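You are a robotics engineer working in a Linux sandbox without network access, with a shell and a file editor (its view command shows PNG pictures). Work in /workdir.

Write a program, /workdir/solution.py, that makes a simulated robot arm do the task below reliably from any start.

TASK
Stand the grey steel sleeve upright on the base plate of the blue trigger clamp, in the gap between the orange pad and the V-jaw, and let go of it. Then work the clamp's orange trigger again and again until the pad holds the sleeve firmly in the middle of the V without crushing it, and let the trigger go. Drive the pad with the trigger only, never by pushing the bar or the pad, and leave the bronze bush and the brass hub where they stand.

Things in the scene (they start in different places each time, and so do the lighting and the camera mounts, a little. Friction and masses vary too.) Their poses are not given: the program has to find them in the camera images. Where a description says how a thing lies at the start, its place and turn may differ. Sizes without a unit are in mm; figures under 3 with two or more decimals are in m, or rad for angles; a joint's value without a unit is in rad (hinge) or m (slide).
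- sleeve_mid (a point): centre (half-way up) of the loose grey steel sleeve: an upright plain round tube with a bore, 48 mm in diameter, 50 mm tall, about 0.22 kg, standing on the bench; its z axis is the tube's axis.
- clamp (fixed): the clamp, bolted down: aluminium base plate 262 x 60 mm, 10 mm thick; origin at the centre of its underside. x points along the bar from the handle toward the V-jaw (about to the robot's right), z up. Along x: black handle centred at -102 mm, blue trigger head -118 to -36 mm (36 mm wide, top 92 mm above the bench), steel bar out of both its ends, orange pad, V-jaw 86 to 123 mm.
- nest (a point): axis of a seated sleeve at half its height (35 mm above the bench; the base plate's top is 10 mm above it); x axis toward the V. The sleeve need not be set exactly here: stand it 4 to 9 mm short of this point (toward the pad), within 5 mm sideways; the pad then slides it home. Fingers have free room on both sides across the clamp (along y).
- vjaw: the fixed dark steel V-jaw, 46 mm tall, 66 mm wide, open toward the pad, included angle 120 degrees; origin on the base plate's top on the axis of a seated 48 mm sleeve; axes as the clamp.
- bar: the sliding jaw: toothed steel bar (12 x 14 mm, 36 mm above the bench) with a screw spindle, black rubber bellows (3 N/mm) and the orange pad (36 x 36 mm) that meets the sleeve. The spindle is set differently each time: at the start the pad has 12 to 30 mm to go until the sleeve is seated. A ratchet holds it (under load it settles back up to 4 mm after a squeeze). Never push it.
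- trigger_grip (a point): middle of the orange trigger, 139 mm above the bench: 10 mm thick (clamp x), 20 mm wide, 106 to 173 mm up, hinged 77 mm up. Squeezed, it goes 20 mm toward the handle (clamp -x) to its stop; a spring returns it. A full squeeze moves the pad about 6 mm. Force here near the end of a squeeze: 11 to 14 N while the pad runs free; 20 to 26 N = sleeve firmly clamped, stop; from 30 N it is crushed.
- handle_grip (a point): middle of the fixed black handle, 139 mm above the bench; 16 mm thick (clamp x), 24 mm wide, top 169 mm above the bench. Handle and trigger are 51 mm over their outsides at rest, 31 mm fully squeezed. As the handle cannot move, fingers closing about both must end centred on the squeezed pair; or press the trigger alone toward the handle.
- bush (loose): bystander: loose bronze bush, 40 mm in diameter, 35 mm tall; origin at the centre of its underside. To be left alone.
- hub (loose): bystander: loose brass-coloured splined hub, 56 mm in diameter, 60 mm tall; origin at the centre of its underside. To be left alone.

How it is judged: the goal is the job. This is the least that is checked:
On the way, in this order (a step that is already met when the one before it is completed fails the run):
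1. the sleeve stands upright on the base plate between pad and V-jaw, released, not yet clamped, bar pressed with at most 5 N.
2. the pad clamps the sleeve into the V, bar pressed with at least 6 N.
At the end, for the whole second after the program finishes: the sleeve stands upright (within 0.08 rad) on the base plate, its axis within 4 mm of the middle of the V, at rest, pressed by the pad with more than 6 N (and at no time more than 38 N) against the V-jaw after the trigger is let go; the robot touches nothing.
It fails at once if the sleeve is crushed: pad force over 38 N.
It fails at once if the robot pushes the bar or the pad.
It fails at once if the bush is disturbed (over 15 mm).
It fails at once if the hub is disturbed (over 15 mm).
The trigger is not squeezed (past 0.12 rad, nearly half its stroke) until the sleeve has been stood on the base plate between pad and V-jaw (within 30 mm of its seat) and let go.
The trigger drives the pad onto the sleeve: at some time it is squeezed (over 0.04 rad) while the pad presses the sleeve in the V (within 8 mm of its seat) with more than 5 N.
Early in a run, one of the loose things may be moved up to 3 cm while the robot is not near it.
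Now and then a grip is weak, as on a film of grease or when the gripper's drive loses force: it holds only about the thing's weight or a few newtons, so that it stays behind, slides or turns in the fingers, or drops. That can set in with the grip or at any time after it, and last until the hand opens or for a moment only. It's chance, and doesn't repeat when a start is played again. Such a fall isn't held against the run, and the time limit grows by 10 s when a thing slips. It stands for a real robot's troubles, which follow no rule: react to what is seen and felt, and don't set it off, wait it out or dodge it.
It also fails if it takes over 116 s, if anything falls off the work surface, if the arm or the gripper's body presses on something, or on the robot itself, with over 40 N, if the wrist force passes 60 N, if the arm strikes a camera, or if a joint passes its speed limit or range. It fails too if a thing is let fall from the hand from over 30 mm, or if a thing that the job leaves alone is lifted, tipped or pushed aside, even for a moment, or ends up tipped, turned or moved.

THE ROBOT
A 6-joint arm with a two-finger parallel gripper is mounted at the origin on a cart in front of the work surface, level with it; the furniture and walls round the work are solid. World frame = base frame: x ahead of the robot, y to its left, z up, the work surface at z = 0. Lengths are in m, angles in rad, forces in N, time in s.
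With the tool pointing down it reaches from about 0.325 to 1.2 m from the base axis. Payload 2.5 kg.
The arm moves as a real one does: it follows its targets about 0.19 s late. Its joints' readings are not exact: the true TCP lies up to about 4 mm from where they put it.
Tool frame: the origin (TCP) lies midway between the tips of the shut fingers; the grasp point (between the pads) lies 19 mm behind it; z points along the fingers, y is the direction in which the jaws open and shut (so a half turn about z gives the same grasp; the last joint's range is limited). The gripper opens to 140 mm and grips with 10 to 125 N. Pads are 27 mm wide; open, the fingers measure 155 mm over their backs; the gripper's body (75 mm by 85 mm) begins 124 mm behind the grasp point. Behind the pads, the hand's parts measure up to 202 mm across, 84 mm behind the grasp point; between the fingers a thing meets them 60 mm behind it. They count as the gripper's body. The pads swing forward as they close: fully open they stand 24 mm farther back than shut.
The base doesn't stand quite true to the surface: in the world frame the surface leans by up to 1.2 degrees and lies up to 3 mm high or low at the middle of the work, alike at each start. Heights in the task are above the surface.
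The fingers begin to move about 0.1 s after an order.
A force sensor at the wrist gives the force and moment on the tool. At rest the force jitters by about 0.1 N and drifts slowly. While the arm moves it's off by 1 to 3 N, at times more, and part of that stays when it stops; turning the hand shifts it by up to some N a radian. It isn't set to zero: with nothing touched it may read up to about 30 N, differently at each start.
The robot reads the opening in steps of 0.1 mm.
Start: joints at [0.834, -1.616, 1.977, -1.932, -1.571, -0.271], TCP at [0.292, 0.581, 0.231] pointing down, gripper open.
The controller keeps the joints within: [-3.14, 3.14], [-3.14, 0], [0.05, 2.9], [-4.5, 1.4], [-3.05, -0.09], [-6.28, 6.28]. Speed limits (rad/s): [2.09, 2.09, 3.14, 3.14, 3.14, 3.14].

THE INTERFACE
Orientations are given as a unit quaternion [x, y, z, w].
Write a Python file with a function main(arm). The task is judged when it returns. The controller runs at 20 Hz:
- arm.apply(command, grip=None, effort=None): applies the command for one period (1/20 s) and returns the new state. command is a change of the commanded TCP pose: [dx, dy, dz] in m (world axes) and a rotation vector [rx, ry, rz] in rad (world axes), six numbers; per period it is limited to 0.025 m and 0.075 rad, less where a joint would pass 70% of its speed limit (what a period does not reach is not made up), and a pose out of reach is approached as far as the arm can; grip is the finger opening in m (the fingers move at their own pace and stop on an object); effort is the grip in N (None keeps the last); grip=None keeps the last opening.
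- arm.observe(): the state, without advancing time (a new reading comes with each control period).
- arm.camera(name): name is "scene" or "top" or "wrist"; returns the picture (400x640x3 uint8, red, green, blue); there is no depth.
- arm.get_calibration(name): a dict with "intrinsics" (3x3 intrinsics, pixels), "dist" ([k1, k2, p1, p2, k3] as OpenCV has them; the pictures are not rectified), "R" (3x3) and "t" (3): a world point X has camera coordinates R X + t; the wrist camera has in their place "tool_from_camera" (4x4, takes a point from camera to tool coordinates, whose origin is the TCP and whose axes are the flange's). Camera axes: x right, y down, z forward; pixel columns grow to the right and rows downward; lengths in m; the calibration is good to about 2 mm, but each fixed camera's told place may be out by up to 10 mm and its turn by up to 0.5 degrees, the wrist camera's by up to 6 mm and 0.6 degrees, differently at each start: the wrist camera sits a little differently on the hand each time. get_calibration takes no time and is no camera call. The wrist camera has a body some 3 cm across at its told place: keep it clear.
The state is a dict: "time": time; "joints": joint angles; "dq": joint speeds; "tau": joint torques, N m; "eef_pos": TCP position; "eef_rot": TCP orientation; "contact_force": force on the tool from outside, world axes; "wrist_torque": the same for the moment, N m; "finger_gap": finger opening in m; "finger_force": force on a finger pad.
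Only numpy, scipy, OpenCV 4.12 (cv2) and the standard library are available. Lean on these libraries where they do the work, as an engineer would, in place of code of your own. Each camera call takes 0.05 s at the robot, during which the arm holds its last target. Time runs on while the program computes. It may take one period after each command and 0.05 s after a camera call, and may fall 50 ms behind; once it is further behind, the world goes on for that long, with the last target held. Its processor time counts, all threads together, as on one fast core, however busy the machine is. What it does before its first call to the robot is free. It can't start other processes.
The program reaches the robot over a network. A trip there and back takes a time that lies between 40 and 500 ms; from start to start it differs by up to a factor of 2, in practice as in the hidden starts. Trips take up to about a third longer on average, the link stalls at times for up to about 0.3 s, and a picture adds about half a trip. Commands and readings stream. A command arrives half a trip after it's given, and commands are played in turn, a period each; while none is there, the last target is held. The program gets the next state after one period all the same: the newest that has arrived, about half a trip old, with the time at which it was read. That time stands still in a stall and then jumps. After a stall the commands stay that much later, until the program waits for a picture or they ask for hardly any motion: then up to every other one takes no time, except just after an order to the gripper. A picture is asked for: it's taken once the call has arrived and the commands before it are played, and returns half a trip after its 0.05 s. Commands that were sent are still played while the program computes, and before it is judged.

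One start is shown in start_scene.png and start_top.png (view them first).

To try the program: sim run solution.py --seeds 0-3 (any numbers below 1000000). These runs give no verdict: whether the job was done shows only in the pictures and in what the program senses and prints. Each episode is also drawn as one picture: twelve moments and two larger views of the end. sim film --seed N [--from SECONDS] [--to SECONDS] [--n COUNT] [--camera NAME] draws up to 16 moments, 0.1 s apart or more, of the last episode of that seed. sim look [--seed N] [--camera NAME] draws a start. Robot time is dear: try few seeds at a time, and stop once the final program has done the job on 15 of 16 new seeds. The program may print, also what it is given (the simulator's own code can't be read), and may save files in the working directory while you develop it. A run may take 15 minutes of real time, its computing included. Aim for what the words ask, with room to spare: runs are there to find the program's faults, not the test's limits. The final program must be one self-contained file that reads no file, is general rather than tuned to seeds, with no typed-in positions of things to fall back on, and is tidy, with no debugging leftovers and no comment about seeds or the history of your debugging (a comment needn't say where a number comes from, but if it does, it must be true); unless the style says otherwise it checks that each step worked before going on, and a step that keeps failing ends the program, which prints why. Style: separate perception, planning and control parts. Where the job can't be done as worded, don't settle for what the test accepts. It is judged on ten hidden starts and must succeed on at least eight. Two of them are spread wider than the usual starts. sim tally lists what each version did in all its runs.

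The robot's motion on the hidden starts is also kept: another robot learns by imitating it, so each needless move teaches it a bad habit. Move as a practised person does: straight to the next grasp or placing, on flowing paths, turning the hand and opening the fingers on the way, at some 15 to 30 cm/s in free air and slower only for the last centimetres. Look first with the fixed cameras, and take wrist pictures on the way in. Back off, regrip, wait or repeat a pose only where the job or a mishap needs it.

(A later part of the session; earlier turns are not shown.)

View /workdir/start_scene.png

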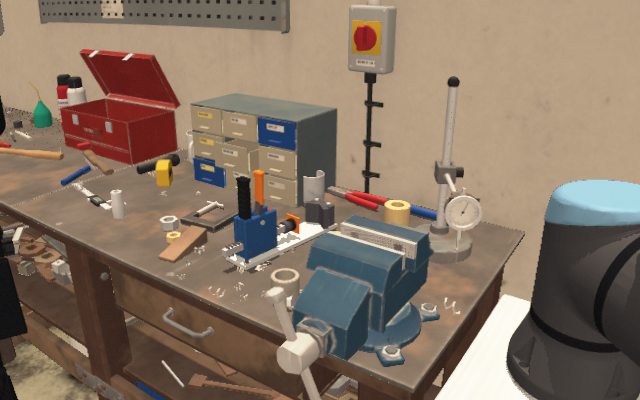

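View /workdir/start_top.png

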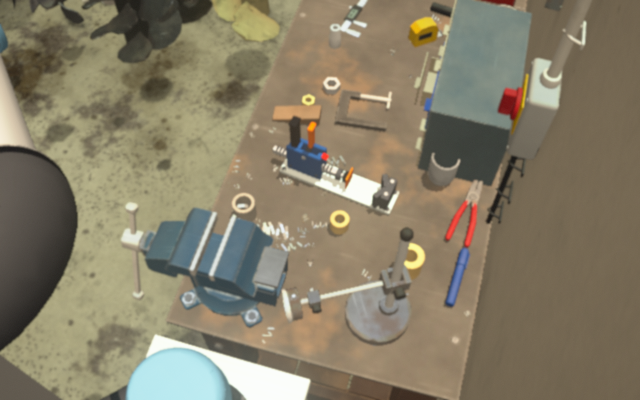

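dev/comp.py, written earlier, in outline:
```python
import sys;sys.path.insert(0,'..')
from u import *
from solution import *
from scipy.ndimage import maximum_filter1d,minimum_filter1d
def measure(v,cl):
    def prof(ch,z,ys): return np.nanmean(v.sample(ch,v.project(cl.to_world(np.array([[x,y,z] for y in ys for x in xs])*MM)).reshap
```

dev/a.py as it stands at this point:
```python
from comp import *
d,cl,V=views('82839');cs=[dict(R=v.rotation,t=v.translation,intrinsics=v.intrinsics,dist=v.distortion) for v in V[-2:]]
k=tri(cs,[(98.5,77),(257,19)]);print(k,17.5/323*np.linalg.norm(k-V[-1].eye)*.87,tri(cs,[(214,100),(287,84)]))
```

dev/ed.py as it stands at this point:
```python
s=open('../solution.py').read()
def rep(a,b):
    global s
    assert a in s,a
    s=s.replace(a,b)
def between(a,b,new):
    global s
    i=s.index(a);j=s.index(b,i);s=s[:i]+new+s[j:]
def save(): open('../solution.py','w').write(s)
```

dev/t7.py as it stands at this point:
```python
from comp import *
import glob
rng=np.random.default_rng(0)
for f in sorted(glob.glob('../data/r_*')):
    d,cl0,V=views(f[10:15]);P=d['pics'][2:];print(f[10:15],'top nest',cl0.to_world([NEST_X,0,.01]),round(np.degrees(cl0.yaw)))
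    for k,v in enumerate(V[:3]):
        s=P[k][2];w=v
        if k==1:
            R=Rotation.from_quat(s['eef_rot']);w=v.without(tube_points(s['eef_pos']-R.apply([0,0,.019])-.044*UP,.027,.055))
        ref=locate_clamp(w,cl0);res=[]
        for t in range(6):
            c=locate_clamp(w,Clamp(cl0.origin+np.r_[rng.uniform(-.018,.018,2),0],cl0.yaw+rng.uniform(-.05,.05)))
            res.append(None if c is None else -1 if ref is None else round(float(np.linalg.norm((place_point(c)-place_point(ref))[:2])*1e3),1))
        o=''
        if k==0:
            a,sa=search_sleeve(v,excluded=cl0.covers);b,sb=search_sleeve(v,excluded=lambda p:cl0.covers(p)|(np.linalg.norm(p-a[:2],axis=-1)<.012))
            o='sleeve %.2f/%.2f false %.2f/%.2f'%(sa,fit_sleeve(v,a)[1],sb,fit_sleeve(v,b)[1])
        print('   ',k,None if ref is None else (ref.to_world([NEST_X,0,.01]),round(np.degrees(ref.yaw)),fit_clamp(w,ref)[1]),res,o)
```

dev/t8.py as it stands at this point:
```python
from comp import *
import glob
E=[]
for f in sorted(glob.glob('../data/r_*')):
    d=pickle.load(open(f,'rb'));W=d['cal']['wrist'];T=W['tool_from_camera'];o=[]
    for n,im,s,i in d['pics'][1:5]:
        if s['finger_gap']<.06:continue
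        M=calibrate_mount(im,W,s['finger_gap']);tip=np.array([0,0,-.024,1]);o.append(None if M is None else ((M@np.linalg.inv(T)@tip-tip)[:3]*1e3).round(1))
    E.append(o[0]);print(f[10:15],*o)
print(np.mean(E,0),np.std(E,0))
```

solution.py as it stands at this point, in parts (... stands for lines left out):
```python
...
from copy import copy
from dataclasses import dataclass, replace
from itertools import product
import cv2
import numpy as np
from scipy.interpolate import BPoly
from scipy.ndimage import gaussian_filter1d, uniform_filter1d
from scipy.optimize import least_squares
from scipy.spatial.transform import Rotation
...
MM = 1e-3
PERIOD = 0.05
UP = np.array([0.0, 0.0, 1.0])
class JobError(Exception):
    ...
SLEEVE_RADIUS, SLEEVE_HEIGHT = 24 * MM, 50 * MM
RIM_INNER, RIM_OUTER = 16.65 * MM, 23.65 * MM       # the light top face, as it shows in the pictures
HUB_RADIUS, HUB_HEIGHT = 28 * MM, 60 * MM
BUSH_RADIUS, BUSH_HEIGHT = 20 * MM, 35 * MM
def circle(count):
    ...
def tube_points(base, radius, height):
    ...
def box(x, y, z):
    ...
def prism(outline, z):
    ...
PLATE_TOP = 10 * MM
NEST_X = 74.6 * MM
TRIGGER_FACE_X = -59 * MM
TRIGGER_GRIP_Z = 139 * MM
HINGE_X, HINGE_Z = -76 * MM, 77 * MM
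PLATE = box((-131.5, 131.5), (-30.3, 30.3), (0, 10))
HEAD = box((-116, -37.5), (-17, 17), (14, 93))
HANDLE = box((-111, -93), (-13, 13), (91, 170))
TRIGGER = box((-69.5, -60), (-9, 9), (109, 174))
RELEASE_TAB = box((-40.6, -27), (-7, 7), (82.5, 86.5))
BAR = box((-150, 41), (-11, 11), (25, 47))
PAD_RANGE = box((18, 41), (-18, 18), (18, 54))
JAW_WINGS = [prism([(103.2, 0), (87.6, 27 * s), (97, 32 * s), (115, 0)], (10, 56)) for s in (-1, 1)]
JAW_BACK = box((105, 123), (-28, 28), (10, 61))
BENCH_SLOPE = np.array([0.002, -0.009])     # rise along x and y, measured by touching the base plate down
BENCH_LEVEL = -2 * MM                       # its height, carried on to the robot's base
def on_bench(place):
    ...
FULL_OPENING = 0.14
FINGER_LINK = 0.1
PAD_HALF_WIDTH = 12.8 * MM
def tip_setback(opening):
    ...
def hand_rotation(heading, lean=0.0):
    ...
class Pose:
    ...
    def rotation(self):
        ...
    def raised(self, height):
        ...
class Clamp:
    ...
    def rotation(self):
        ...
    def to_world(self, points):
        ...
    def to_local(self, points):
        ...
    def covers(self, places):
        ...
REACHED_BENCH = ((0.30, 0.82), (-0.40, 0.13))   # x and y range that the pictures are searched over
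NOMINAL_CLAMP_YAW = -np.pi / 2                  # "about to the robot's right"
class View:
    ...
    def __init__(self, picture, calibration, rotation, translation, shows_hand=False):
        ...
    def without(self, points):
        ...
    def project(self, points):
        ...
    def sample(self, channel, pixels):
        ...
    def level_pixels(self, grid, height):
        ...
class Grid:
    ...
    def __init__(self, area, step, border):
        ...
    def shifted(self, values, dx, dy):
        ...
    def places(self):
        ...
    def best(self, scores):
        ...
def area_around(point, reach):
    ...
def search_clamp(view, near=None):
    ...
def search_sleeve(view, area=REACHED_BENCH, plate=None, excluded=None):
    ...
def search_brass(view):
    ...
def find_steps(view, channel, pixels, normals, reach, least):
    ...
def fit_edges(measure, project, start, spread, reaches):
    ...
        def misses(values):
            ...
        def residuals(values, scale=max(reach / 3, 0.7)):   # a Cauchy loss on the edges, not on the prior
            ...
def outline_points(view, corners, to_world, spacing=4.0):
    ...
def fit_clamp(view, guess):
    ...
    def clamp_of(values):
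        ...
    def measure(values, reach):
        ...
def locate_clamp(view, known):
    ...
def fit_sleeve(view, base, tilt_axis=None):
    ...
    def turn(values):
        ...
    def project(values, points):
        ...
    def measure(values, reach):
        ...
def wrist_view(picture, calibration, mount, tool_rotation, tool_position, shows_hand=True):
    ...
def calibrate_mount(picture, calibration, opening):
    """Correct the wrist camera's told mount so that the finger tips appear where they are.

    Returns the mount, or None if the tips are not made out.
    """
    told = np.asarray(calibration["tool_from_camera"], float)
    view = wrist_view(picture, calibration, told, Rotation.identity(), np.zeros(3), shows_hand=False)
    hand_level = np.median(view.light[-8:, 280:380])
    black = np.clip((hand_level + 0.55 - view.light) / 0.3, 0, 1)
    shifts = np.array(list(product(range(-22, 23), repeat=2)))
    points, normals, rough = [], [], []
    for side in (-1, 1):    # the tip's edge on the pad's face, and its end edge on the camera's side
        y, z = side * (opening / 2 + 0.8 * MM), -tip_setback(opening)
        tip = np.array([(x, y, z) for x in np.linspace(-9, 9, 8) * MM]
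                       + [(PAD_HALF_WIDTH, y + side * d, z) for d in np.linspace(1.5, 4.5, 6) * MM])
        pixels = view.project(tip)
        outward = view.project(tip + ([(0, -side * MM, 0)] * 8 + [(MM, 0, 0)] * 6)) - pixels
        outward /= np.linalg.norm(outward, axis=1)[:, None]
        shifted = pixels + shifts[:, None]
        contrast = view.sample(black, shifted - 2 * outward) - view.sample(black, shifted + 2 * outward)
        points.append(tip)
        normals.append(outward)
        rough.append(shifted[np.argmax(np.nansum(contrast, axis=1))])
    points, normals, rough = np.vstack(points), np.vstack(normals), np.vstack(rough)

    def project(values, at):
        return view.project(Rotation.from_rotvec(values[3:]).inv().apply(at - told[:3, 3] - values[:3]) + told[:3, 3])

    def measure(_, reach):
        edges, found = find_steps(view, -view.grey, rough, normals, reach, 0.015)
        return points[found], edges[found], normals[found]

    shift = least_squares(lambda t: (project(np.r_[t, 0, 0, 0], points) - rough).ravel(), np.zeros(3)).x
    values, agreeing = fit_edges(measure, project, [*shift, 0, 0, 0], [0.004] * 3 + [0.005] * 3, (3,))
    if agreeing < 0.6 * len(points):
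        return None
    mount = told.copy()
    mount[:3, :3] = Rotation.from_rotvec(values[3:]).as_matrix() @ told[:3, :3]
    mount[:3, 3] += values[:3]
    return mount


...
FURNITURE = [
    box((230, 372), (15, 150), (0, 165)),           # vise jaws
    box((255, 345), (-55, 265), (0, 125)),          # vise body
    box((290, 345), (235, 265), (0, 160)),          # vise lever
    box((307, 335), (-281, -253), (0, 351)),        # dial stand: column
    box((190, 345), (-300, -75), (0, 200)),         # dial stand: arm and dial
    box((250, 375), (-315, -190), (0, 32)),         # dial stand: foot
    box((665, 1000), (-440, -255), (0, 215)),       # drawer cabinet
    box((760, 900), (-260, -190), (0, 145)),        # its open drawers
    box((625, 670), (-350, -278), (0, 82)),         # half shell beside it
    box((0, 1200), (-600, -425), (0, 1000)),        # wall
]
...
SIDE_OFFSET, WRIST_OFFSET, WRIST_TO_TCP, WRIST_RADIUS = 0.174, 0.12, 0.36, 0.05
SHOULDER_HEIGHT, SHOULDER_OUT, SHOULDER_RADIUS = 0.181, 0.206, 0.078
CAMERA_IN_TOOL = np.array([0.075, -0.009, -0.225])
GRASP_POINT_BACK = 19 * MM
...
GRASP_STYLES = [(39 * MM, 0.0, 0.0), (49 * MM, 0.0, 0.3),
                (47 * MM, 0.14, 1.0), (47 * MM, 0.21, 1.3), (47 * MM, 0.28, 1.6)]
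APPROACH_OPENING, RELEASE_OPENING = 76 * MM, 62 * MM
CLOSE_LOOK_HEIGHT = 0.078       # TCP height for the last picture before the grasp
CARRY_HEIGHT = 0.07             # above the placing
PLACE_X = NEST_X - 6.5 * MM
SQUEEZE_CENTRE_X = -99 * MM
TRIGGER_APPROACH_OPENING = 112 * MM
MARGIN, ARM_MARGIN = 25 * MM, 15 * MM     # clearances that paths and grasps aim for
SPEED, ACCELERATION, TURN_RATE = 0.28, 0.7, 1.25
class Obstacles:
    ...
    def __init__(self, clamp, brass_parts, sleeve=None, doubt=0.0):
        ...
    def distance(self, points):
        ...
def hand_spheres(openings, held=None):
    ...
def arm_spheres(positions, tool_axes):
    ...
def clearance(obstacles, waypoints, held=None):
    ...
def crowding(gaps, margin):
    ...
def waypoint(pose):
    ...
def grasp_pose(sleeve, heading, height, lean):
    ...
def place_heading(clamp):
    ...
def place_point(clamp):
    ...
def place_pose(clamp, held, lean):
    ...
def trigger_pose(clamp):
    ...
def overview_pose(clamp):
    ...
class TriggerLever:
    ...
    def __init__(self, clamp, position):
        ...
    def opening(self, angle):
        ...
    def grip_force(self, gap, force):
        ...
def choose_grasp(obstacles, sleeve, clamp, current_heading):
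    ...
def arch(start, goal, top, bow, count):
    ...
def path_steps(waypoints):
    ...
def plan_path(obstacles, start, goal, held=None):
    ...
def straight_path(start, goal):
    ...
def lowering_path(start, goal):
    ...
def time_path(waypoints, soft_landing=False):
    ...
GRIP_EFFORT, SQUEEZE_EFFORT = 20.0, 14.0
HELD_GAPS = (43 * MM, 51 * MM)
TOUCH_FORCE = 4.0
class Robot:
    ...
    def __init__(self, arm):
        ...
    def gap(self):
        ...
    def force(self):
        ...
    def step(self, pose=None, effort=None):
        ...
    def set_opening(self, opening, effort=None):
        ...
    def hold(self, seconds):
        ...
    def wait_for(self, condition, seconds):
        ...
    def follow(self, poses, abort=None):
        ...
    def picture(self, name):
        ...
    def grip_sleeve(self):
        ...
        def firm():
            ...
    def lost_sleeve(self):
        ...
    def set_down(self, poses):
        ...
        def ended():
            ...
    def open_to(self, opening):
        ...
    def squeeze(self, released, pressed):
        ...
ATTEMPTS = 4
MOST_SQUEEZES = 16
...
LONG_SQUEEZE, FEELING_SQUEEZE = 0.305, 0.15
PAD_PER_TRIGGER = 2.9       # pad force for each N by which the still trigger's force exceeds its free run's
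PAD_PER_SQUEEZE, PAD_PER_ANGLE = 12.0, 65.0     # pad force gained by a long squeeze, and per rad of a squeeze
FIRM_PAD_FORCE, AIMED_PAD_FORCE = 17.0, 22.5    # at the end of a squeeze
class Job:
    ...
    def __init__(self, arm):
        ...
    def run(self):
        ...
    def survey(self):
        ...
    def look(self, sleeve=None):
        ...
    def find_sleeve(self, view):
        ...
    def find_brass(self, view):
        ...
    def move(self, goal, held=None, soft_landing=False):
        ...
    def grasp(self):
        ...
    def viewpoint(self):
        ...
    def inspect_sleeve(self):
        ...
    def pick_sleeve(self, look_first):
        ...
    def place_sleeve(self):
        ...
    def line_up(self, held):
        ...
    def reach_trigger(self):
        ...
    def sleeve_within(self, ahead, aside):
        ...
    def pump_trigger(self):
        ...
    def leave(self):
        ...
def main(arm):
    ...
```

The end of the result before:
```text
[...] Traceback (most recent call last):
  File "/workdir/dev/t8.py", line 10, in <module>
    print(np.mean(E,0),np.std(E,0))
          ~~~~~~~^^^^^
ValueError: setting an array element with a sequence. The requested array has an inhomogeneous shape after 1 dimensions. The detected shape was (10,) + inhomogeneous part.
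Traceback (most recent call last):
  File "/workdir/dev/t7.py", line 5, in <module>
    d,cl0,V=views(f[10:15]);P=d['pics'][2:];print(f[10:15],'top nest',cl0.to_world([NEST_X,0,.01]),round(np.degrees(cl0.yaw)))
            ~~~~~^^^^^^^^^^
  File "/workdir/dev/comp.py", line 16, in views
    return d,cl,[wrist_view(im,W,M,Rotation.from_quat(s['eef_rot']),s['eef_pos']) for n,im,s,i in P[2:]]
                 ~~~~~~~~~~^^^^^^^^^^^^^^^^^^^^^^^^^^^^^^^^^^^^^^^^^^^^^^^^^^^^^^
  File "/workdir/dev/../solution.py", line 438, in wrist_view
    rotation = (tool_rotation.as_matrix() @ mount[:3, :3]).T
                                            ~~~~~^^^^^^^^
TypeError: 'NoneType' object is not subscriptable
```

```bash
cd /workdir/dev; cat > a.py <<'E'
from comp import *
import solution as S
ims=[]
for f in('65527','74451','73023'):
    d=pickle.load(open('../data/r_%s.pkl'%f,'rb'));W=d['cal']['wrist'];im=d['pics'][1][1];E=[];fs=S.find_steps
    def spy(*a):
        r=fs(*a);E.append((a[2],r[0],r[1]));return r
    S.find_steps=spy;calibrate_mount(im,W,.14);S.find_steps=fs
    z=6;o=cv2.resize((255*(im[...,::-1]/255)**.6).astype(np.uint8),None,fx=z,fy=z,interpolation=2)
    for p,q,k in zip(*E[0]):cv2.circle(o,tuple(((p+.5)*z).astype(int)),2,(0,0,255),-1);cv2.circle(o,tuple(((q+.5)*z).astype(int)),2,(0,255,0) if k else (255,0,0),-1)
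    ims.append(o[195*z:285*z,180*z:490*z])
cv2.imwrite('m.png',np.vstack(ims))
E
python3 a.py
```

View /workdir/dev/m.png

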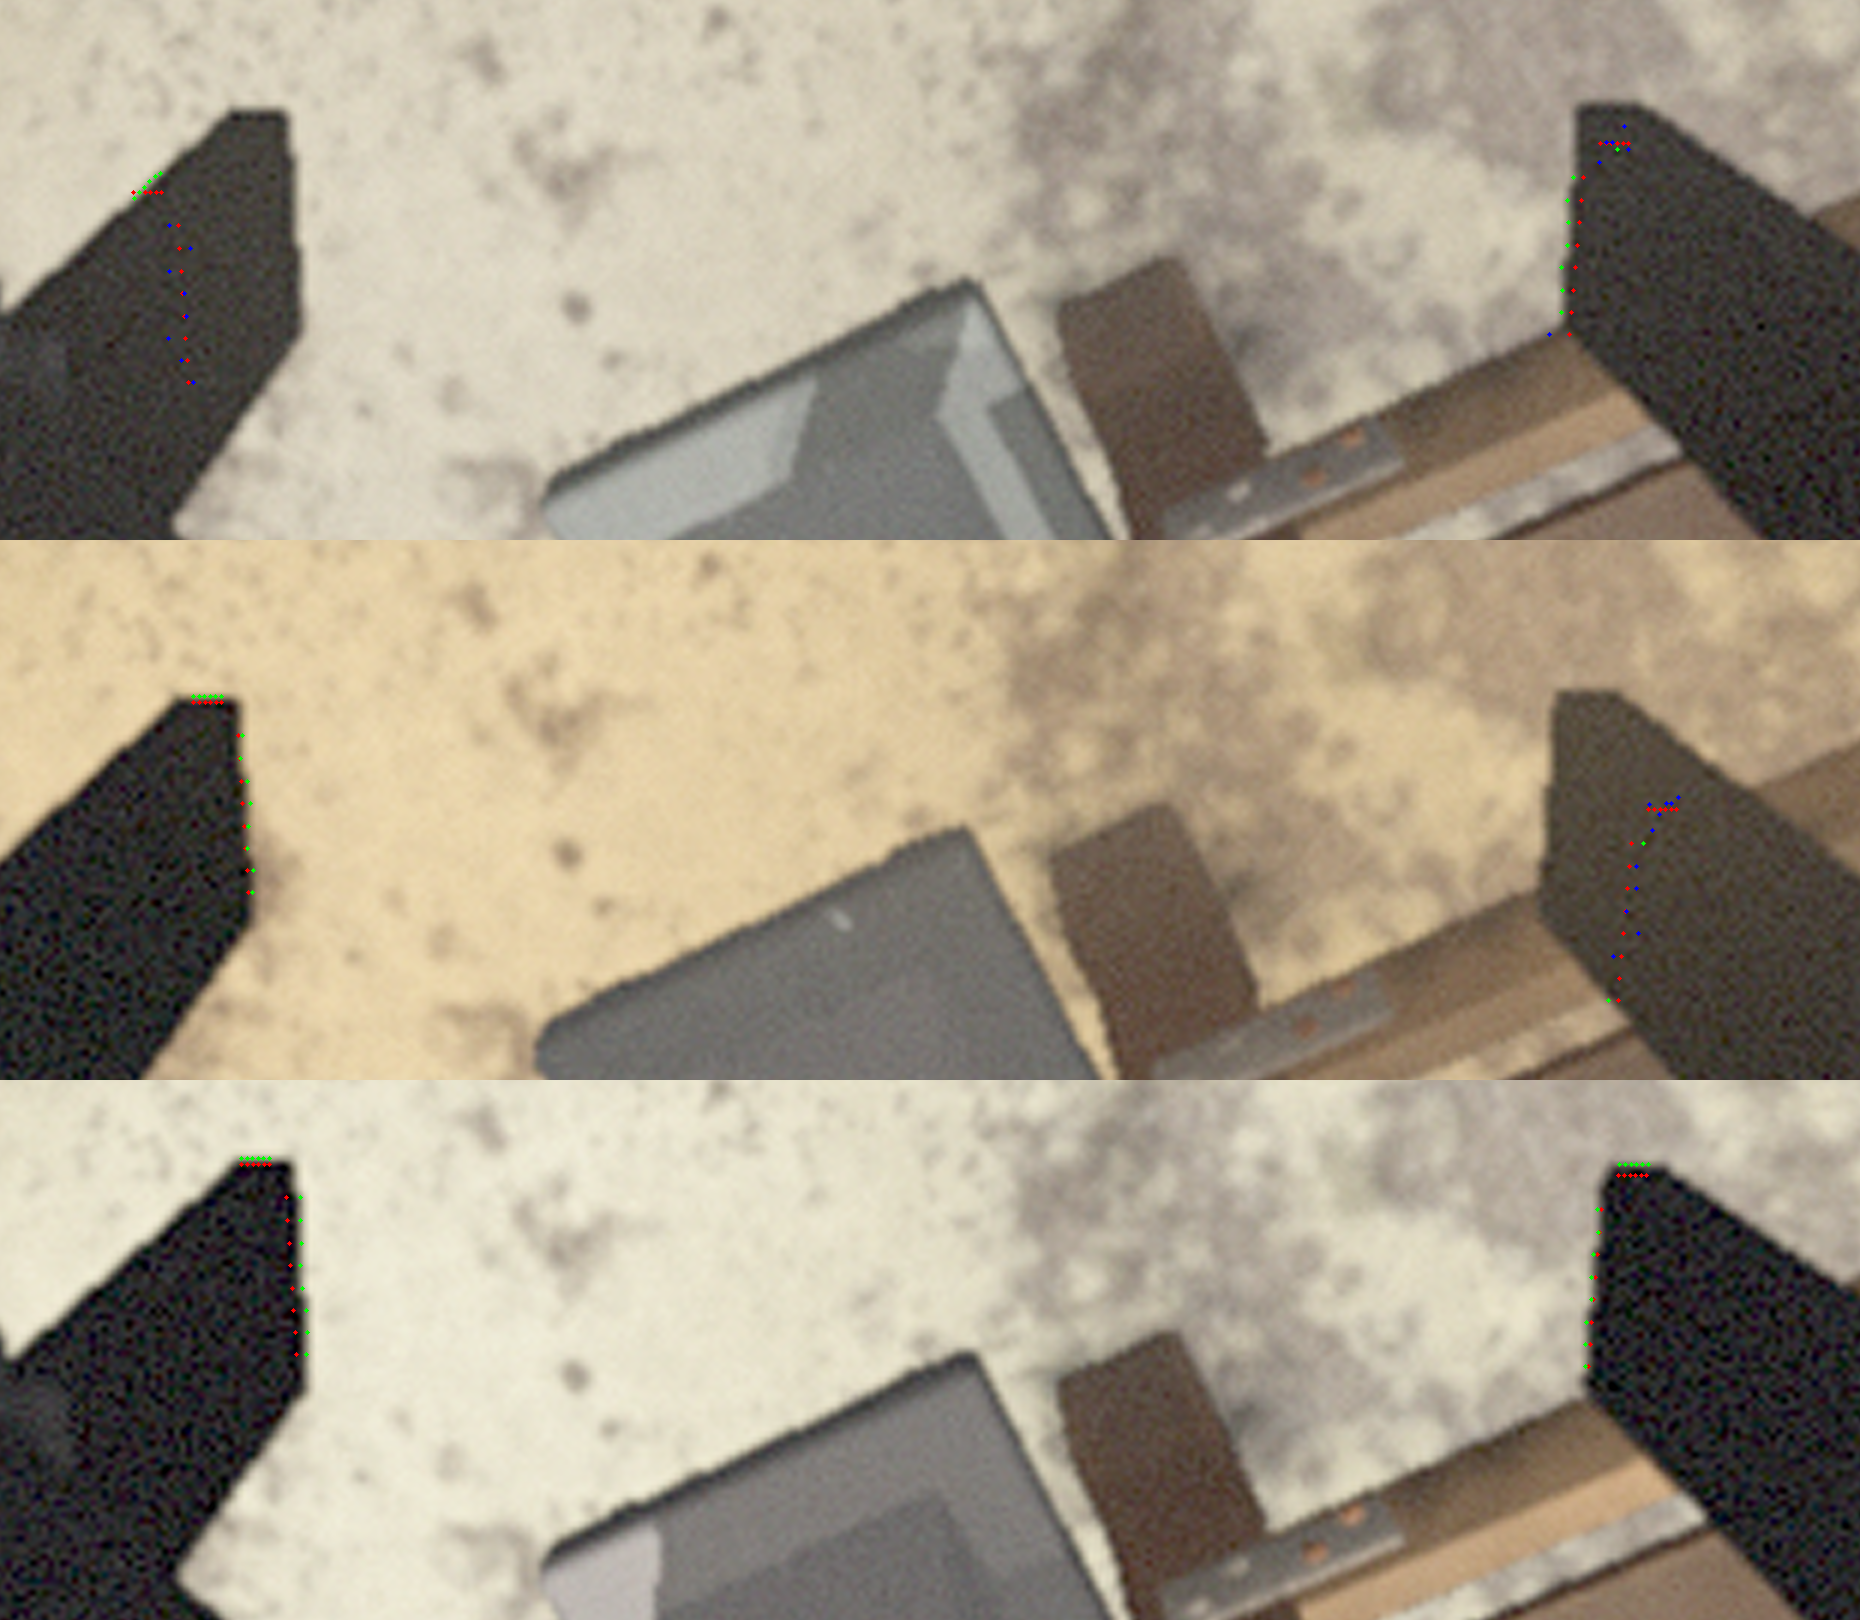

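```bash
cd /workdir/dev; python3 - <<'E'
from ed import *
rep('''    hand_level = np.median(view.light[-8:, 280:380])
    black = np.clip((hand_level + 0.55 - view.light) / 0.3, 0, 1)
''','')
rep("contrast = view.sample(black, shifted - 2 * outward) - view.sample(black, shifted + 2 * outward)","contrast = view.sample(view.light, shifted + 1.5 * outward) - view.sample(view.light, shifted - 1.5 * outward)")
rep("opening / 2 + 0.8 * MM","opening / 2 + 0.3 * MM")
rep("if agreeing < 0.6 * len(points):","if agreeing < 0.8 * len(points):")
save()
E
python3 t8.py; sed -i "s/'p1',cm/'p1',cm/" t4.py; python3 t7.py; python3 - <<'E'
from comp import *
import glob
for f in sorted(glob.glob('../data/r_*')):
    d,cl,V=views(f[10:15]);o=[]
    for v in V[1:3]:
        c,n=fit_clamp(v,search_clamp(v,cl)[0]);o.append(v.sample(v.orange,v.project(c.to_world(np.array([(x, 0, 86) for x in(-42,-40,-38,-36,-34,-32,-30,-28,-26,-24,-22)]) * MM))[None])[0].round(1))
    print(f[10:15],*o)
E
```

```text
42800 [-0.8  1.   1.6] [-0.5  0.9  1.8] [-0.6  0.9  1.8]
65527 [-2.4 -0.4 -4.4] [-2.3 -0.5 -4.9] [-2.2 -0.5 -4.7]
68456 [ 0.2 -1.4 -1.9] [ 0.5 -1.5 -2. ] [ 0.4 -1.4 -1.7]
73023 [-5.7 -1.8 -2.2] [-5.5 -1.9 -2. ] [-5.4 -1.9 -2.2]
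74451 [1.3 3.8 0.9] [1.3 3.8 1. ] [1.4 3.7 0.7]
81302 [ 3.2 -1.5 -0.8] [ 3.2 -1.6 -0.8] [ 3.  -1.6 -0.6]
82839 [-1.6 -0.2  2.8] [-1.3 -0.4  2.6] [-1.2 -0.2  2.9]
84824 [-0.8 -2.   4.6] [-0.5 -2.1  4.5] [-0.4 -2.   4.6]
86599 [-2.6 -2.4 -2.7]
91570 [ 2.1 -1.6  1.7] [ 2.3 -1.7  1.4] [ 1.9 -1.7  1.5]
[-0.71 -0.65 -0.04] [2.4533 1.7659 2.6643]
42800 top nest [ 0.4842 -0.1324  0.0097] -126
    0 (array([ 0.4895, -0.1387,  0.01  ]), -124, 148) [0.0, 0.0, 0.1, 0.0, 0.1, 0.1] sleeve 0.46/0.66 false 0.40/0.39
    1 (array([ 0.4888, -0.1388,  0.0084]), -124, 156) [0.0, 0.1, 0.1, 0.1, 0.1, 0.2] 
    2 (array([ 0.489 , -0.1381,  0.0097]), -124, 128) [0.1, 0.1, 0.1, 0.1, 0.1, 0.1] 
65527 top nest [ 0.5314 -0.2226  0.0106] -123
    0 None [None, None, None, None, None, None] sleeve 0.72/0.82 false 0.40/0.24
    1 (array([ 0.5467, -0.221 ,  0.0097]), -122, 98) [0.0, 0.0, 0.0, 0.0, 0.0, 0.0] 
    2 (array([ 0.5478, -0.2208,  0.0108]), -122, 140) [0.1, 0.0, 0.1, 0.0, 0.1, 0.0] 
68456 top nest [ 0.4842 -0.2542  0.0106] -96
    0 None [None, None, None, None, None, None] sleeve 1.00/1.00 false 0.37/0.19
    1 (array([ 0.4893, -0.2557,  0.009 ]), -93, 157) [0.0, 0.0, 0.0, 0.0, 0.0, 0.0] 
    2 (array([ 0.4909, -0.2557,  0.0113]), -93, 128) [0.0, 0.0, 0.0, 0.0, 0.0, 0.0] 
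73023 top nest [ 0.5613 -0.1976  0.0103] -111
    0 None [None, None, None, None, None, None] sleeve 0.90/0.91 false 0.44/0.29
    1 (array([ 0.5722, -0.1944,  0.0091]), -111, 128) [0.0, 0.0, 0.0, 0.0, 0.0, 0.0] 
    2 (array([ 0.5719, -0.1945,  0.0108]), -111, 127) [0.0, 0.1, 0.0, 0.1, 0.0, 0.1] 
74451 top nest [ 0.6139 -0.0745  0.0092] -63
    0 (array([ 0.6309, -0.0851,  0.0076]), -60, 219) [0.0, 0.0, 0.0, 0.0, 0.0, 0.0] sleeve 0.91/0.96 false 0.43/0.36
    1 (array([ 0.632 , -0.0847,  0.0084]), -59, 165) [0.0, 0.0, 0.0, 0.1, 0.0, 0.1] 
    2 (array([ 0.6322, -0.085 ,  0.009 ]), -60, 135) [0.2, 0.2, 0.1, 0.2, 0.2, 0.0] 
81302 top nest [ 0.644  -0.0826  0.0094] -90
    0 (array([ 0.6395, -0.0882,  0.0105]), -87, 161) [0.0, 0.0, 0.0, 0.0, 0.0, 0.0] sleeve 1.00/1.00 false 0.40/0.33
    1 (array([ 0.6407, -0.0885,  0.0085]), -86, 164) [0.0, 0.0, 0.0, 0.0, 0.0, 0.0] 
    2 (array([ 0.6393, -0.0877,  0.0098]), -87, 131) [0.0, 0.0, 0.0, 0.0, 0.0, 0.0] 
82839 top nest [ 0.5525 -0.113   0.0095] -102
    0 None [None, None, None, None, None, None] sleeve 0.82/0.83 false 0.42/0.27
    1 (array([ 0.5538, -0.1088,  0.0085]), -102, 152) [0.0, 0.0, 0.0, 0.0, 0.0, 0.0] 
    2 (array([ 0.5544, -0.1083,  0.0096]), -103, 127) [0.0, 0.0, 0.0, 0.0, 0.0, 0.0] 
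84824 top nest [ 0.5231 -0.0709  0.009 ] -72
    0 None [None, None, None, None, None, None] sleeve 1.00/1.00 false 0.35/0.22
    1 (array([ 0.5273, -0.0745,  0.0079]), -70, 136) [0.0, 0.0, 0.0, 0.0, 0.0, 0.0] 
    2 (array([ 0.5281, -0.0736,  0.0088]), -70, 126) [0.1, 0.1, 0.1, 0.0, 0.1, 0.2] 
86599 top nest [ 0.5213 -0.1776  0.0101] -111
91570 top nest [ 0.5413 -0.1496  0.0099] -111
    0 None [None, None, None, None, -1, None] sleeve 0.87/0.96 false 0.51/0.34
    1 (array([ 0.539 , -0.1475,  0.0089]), -110, 168) [0.0, 0.0, 0.0, 0.0, 0.0, 0.0] 
    2 (array([ 0.5405, -0.1465,  0.0105]), -110, 127) [0.5, 0.0, 0.0, 0.1, 0.0, 0.1] 
42800 [-0.3  0.   0.8  0.8  0.8  0.9  0.9  0.9  0.3  0.   0. ] [0.1 0.7 0.7 0.7 0.7 0.7 0.4 0.  0.  0.  0. ]
65527 [-0.2  0.6  0.6  0.6  0.5  0.5  0.5  0.3  0.   0.   0. ] [0.  0.5 0.6 0.6 0.5 0.6 0.4 0.  0.  0.  0. ]
68456 [-0.3  0.2  0.8  0.9  0.9  0.9  0.9  0.8  0.1  0.   0. ] [ 0.1  0.8  0.8  0.8  0.8  0.8  0.5  0.  -0.  -0.  -0. ]
73023 [-0.3  0.1  0.8  0.8  0.8  0.8  0.8  0.8  0.1  0.   0. ] [0.1 0.8 0.9 0.9 0.9 0.9 0.4 0.  0.  0.  0. ]
74451 [-0.2  0.3  0.6  0.5  0.5  0.5  0.5  0.5  0.1  0.   0. ] [0.2 0.6 0.6 0.6 0.6 0.6 0.5 0.  0.  0.  0. ]
81302 [-0.3  0.4  0.7  0.7  0.7  0.7  0.7  0.7  0.1  0.   0. ] [-0.   0.7  0.7  0.8  0.7  0.7  0.6  0.   0.   0.   0. ]
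82839 [-0.3  0.1  0.8  0.8  0.8  0.8  0.8  0.8  0.2  0.   0. ] [0.1 0.7 0.7 0.7 0.7 0.7 0.3 0.  0.  0.  0. ]
84824 [-0.3  0.5  0.9  0.9  0.8  0.9  0.8  0.8  0.   0.   0. ] [ 0.1  0.8  0.9  0.8  0.9  0.9  0.5  0.  -0.  -0.  -0. ]
86599
91570 [-0.3  0.5  0.9  0.8  0.8  0.8  0.8  0.8  0.2 -0.   0. ] [0.1 0.7 0.7 0.7 0.7 0.7 0.5 0.  0.  0.  0. ]
```

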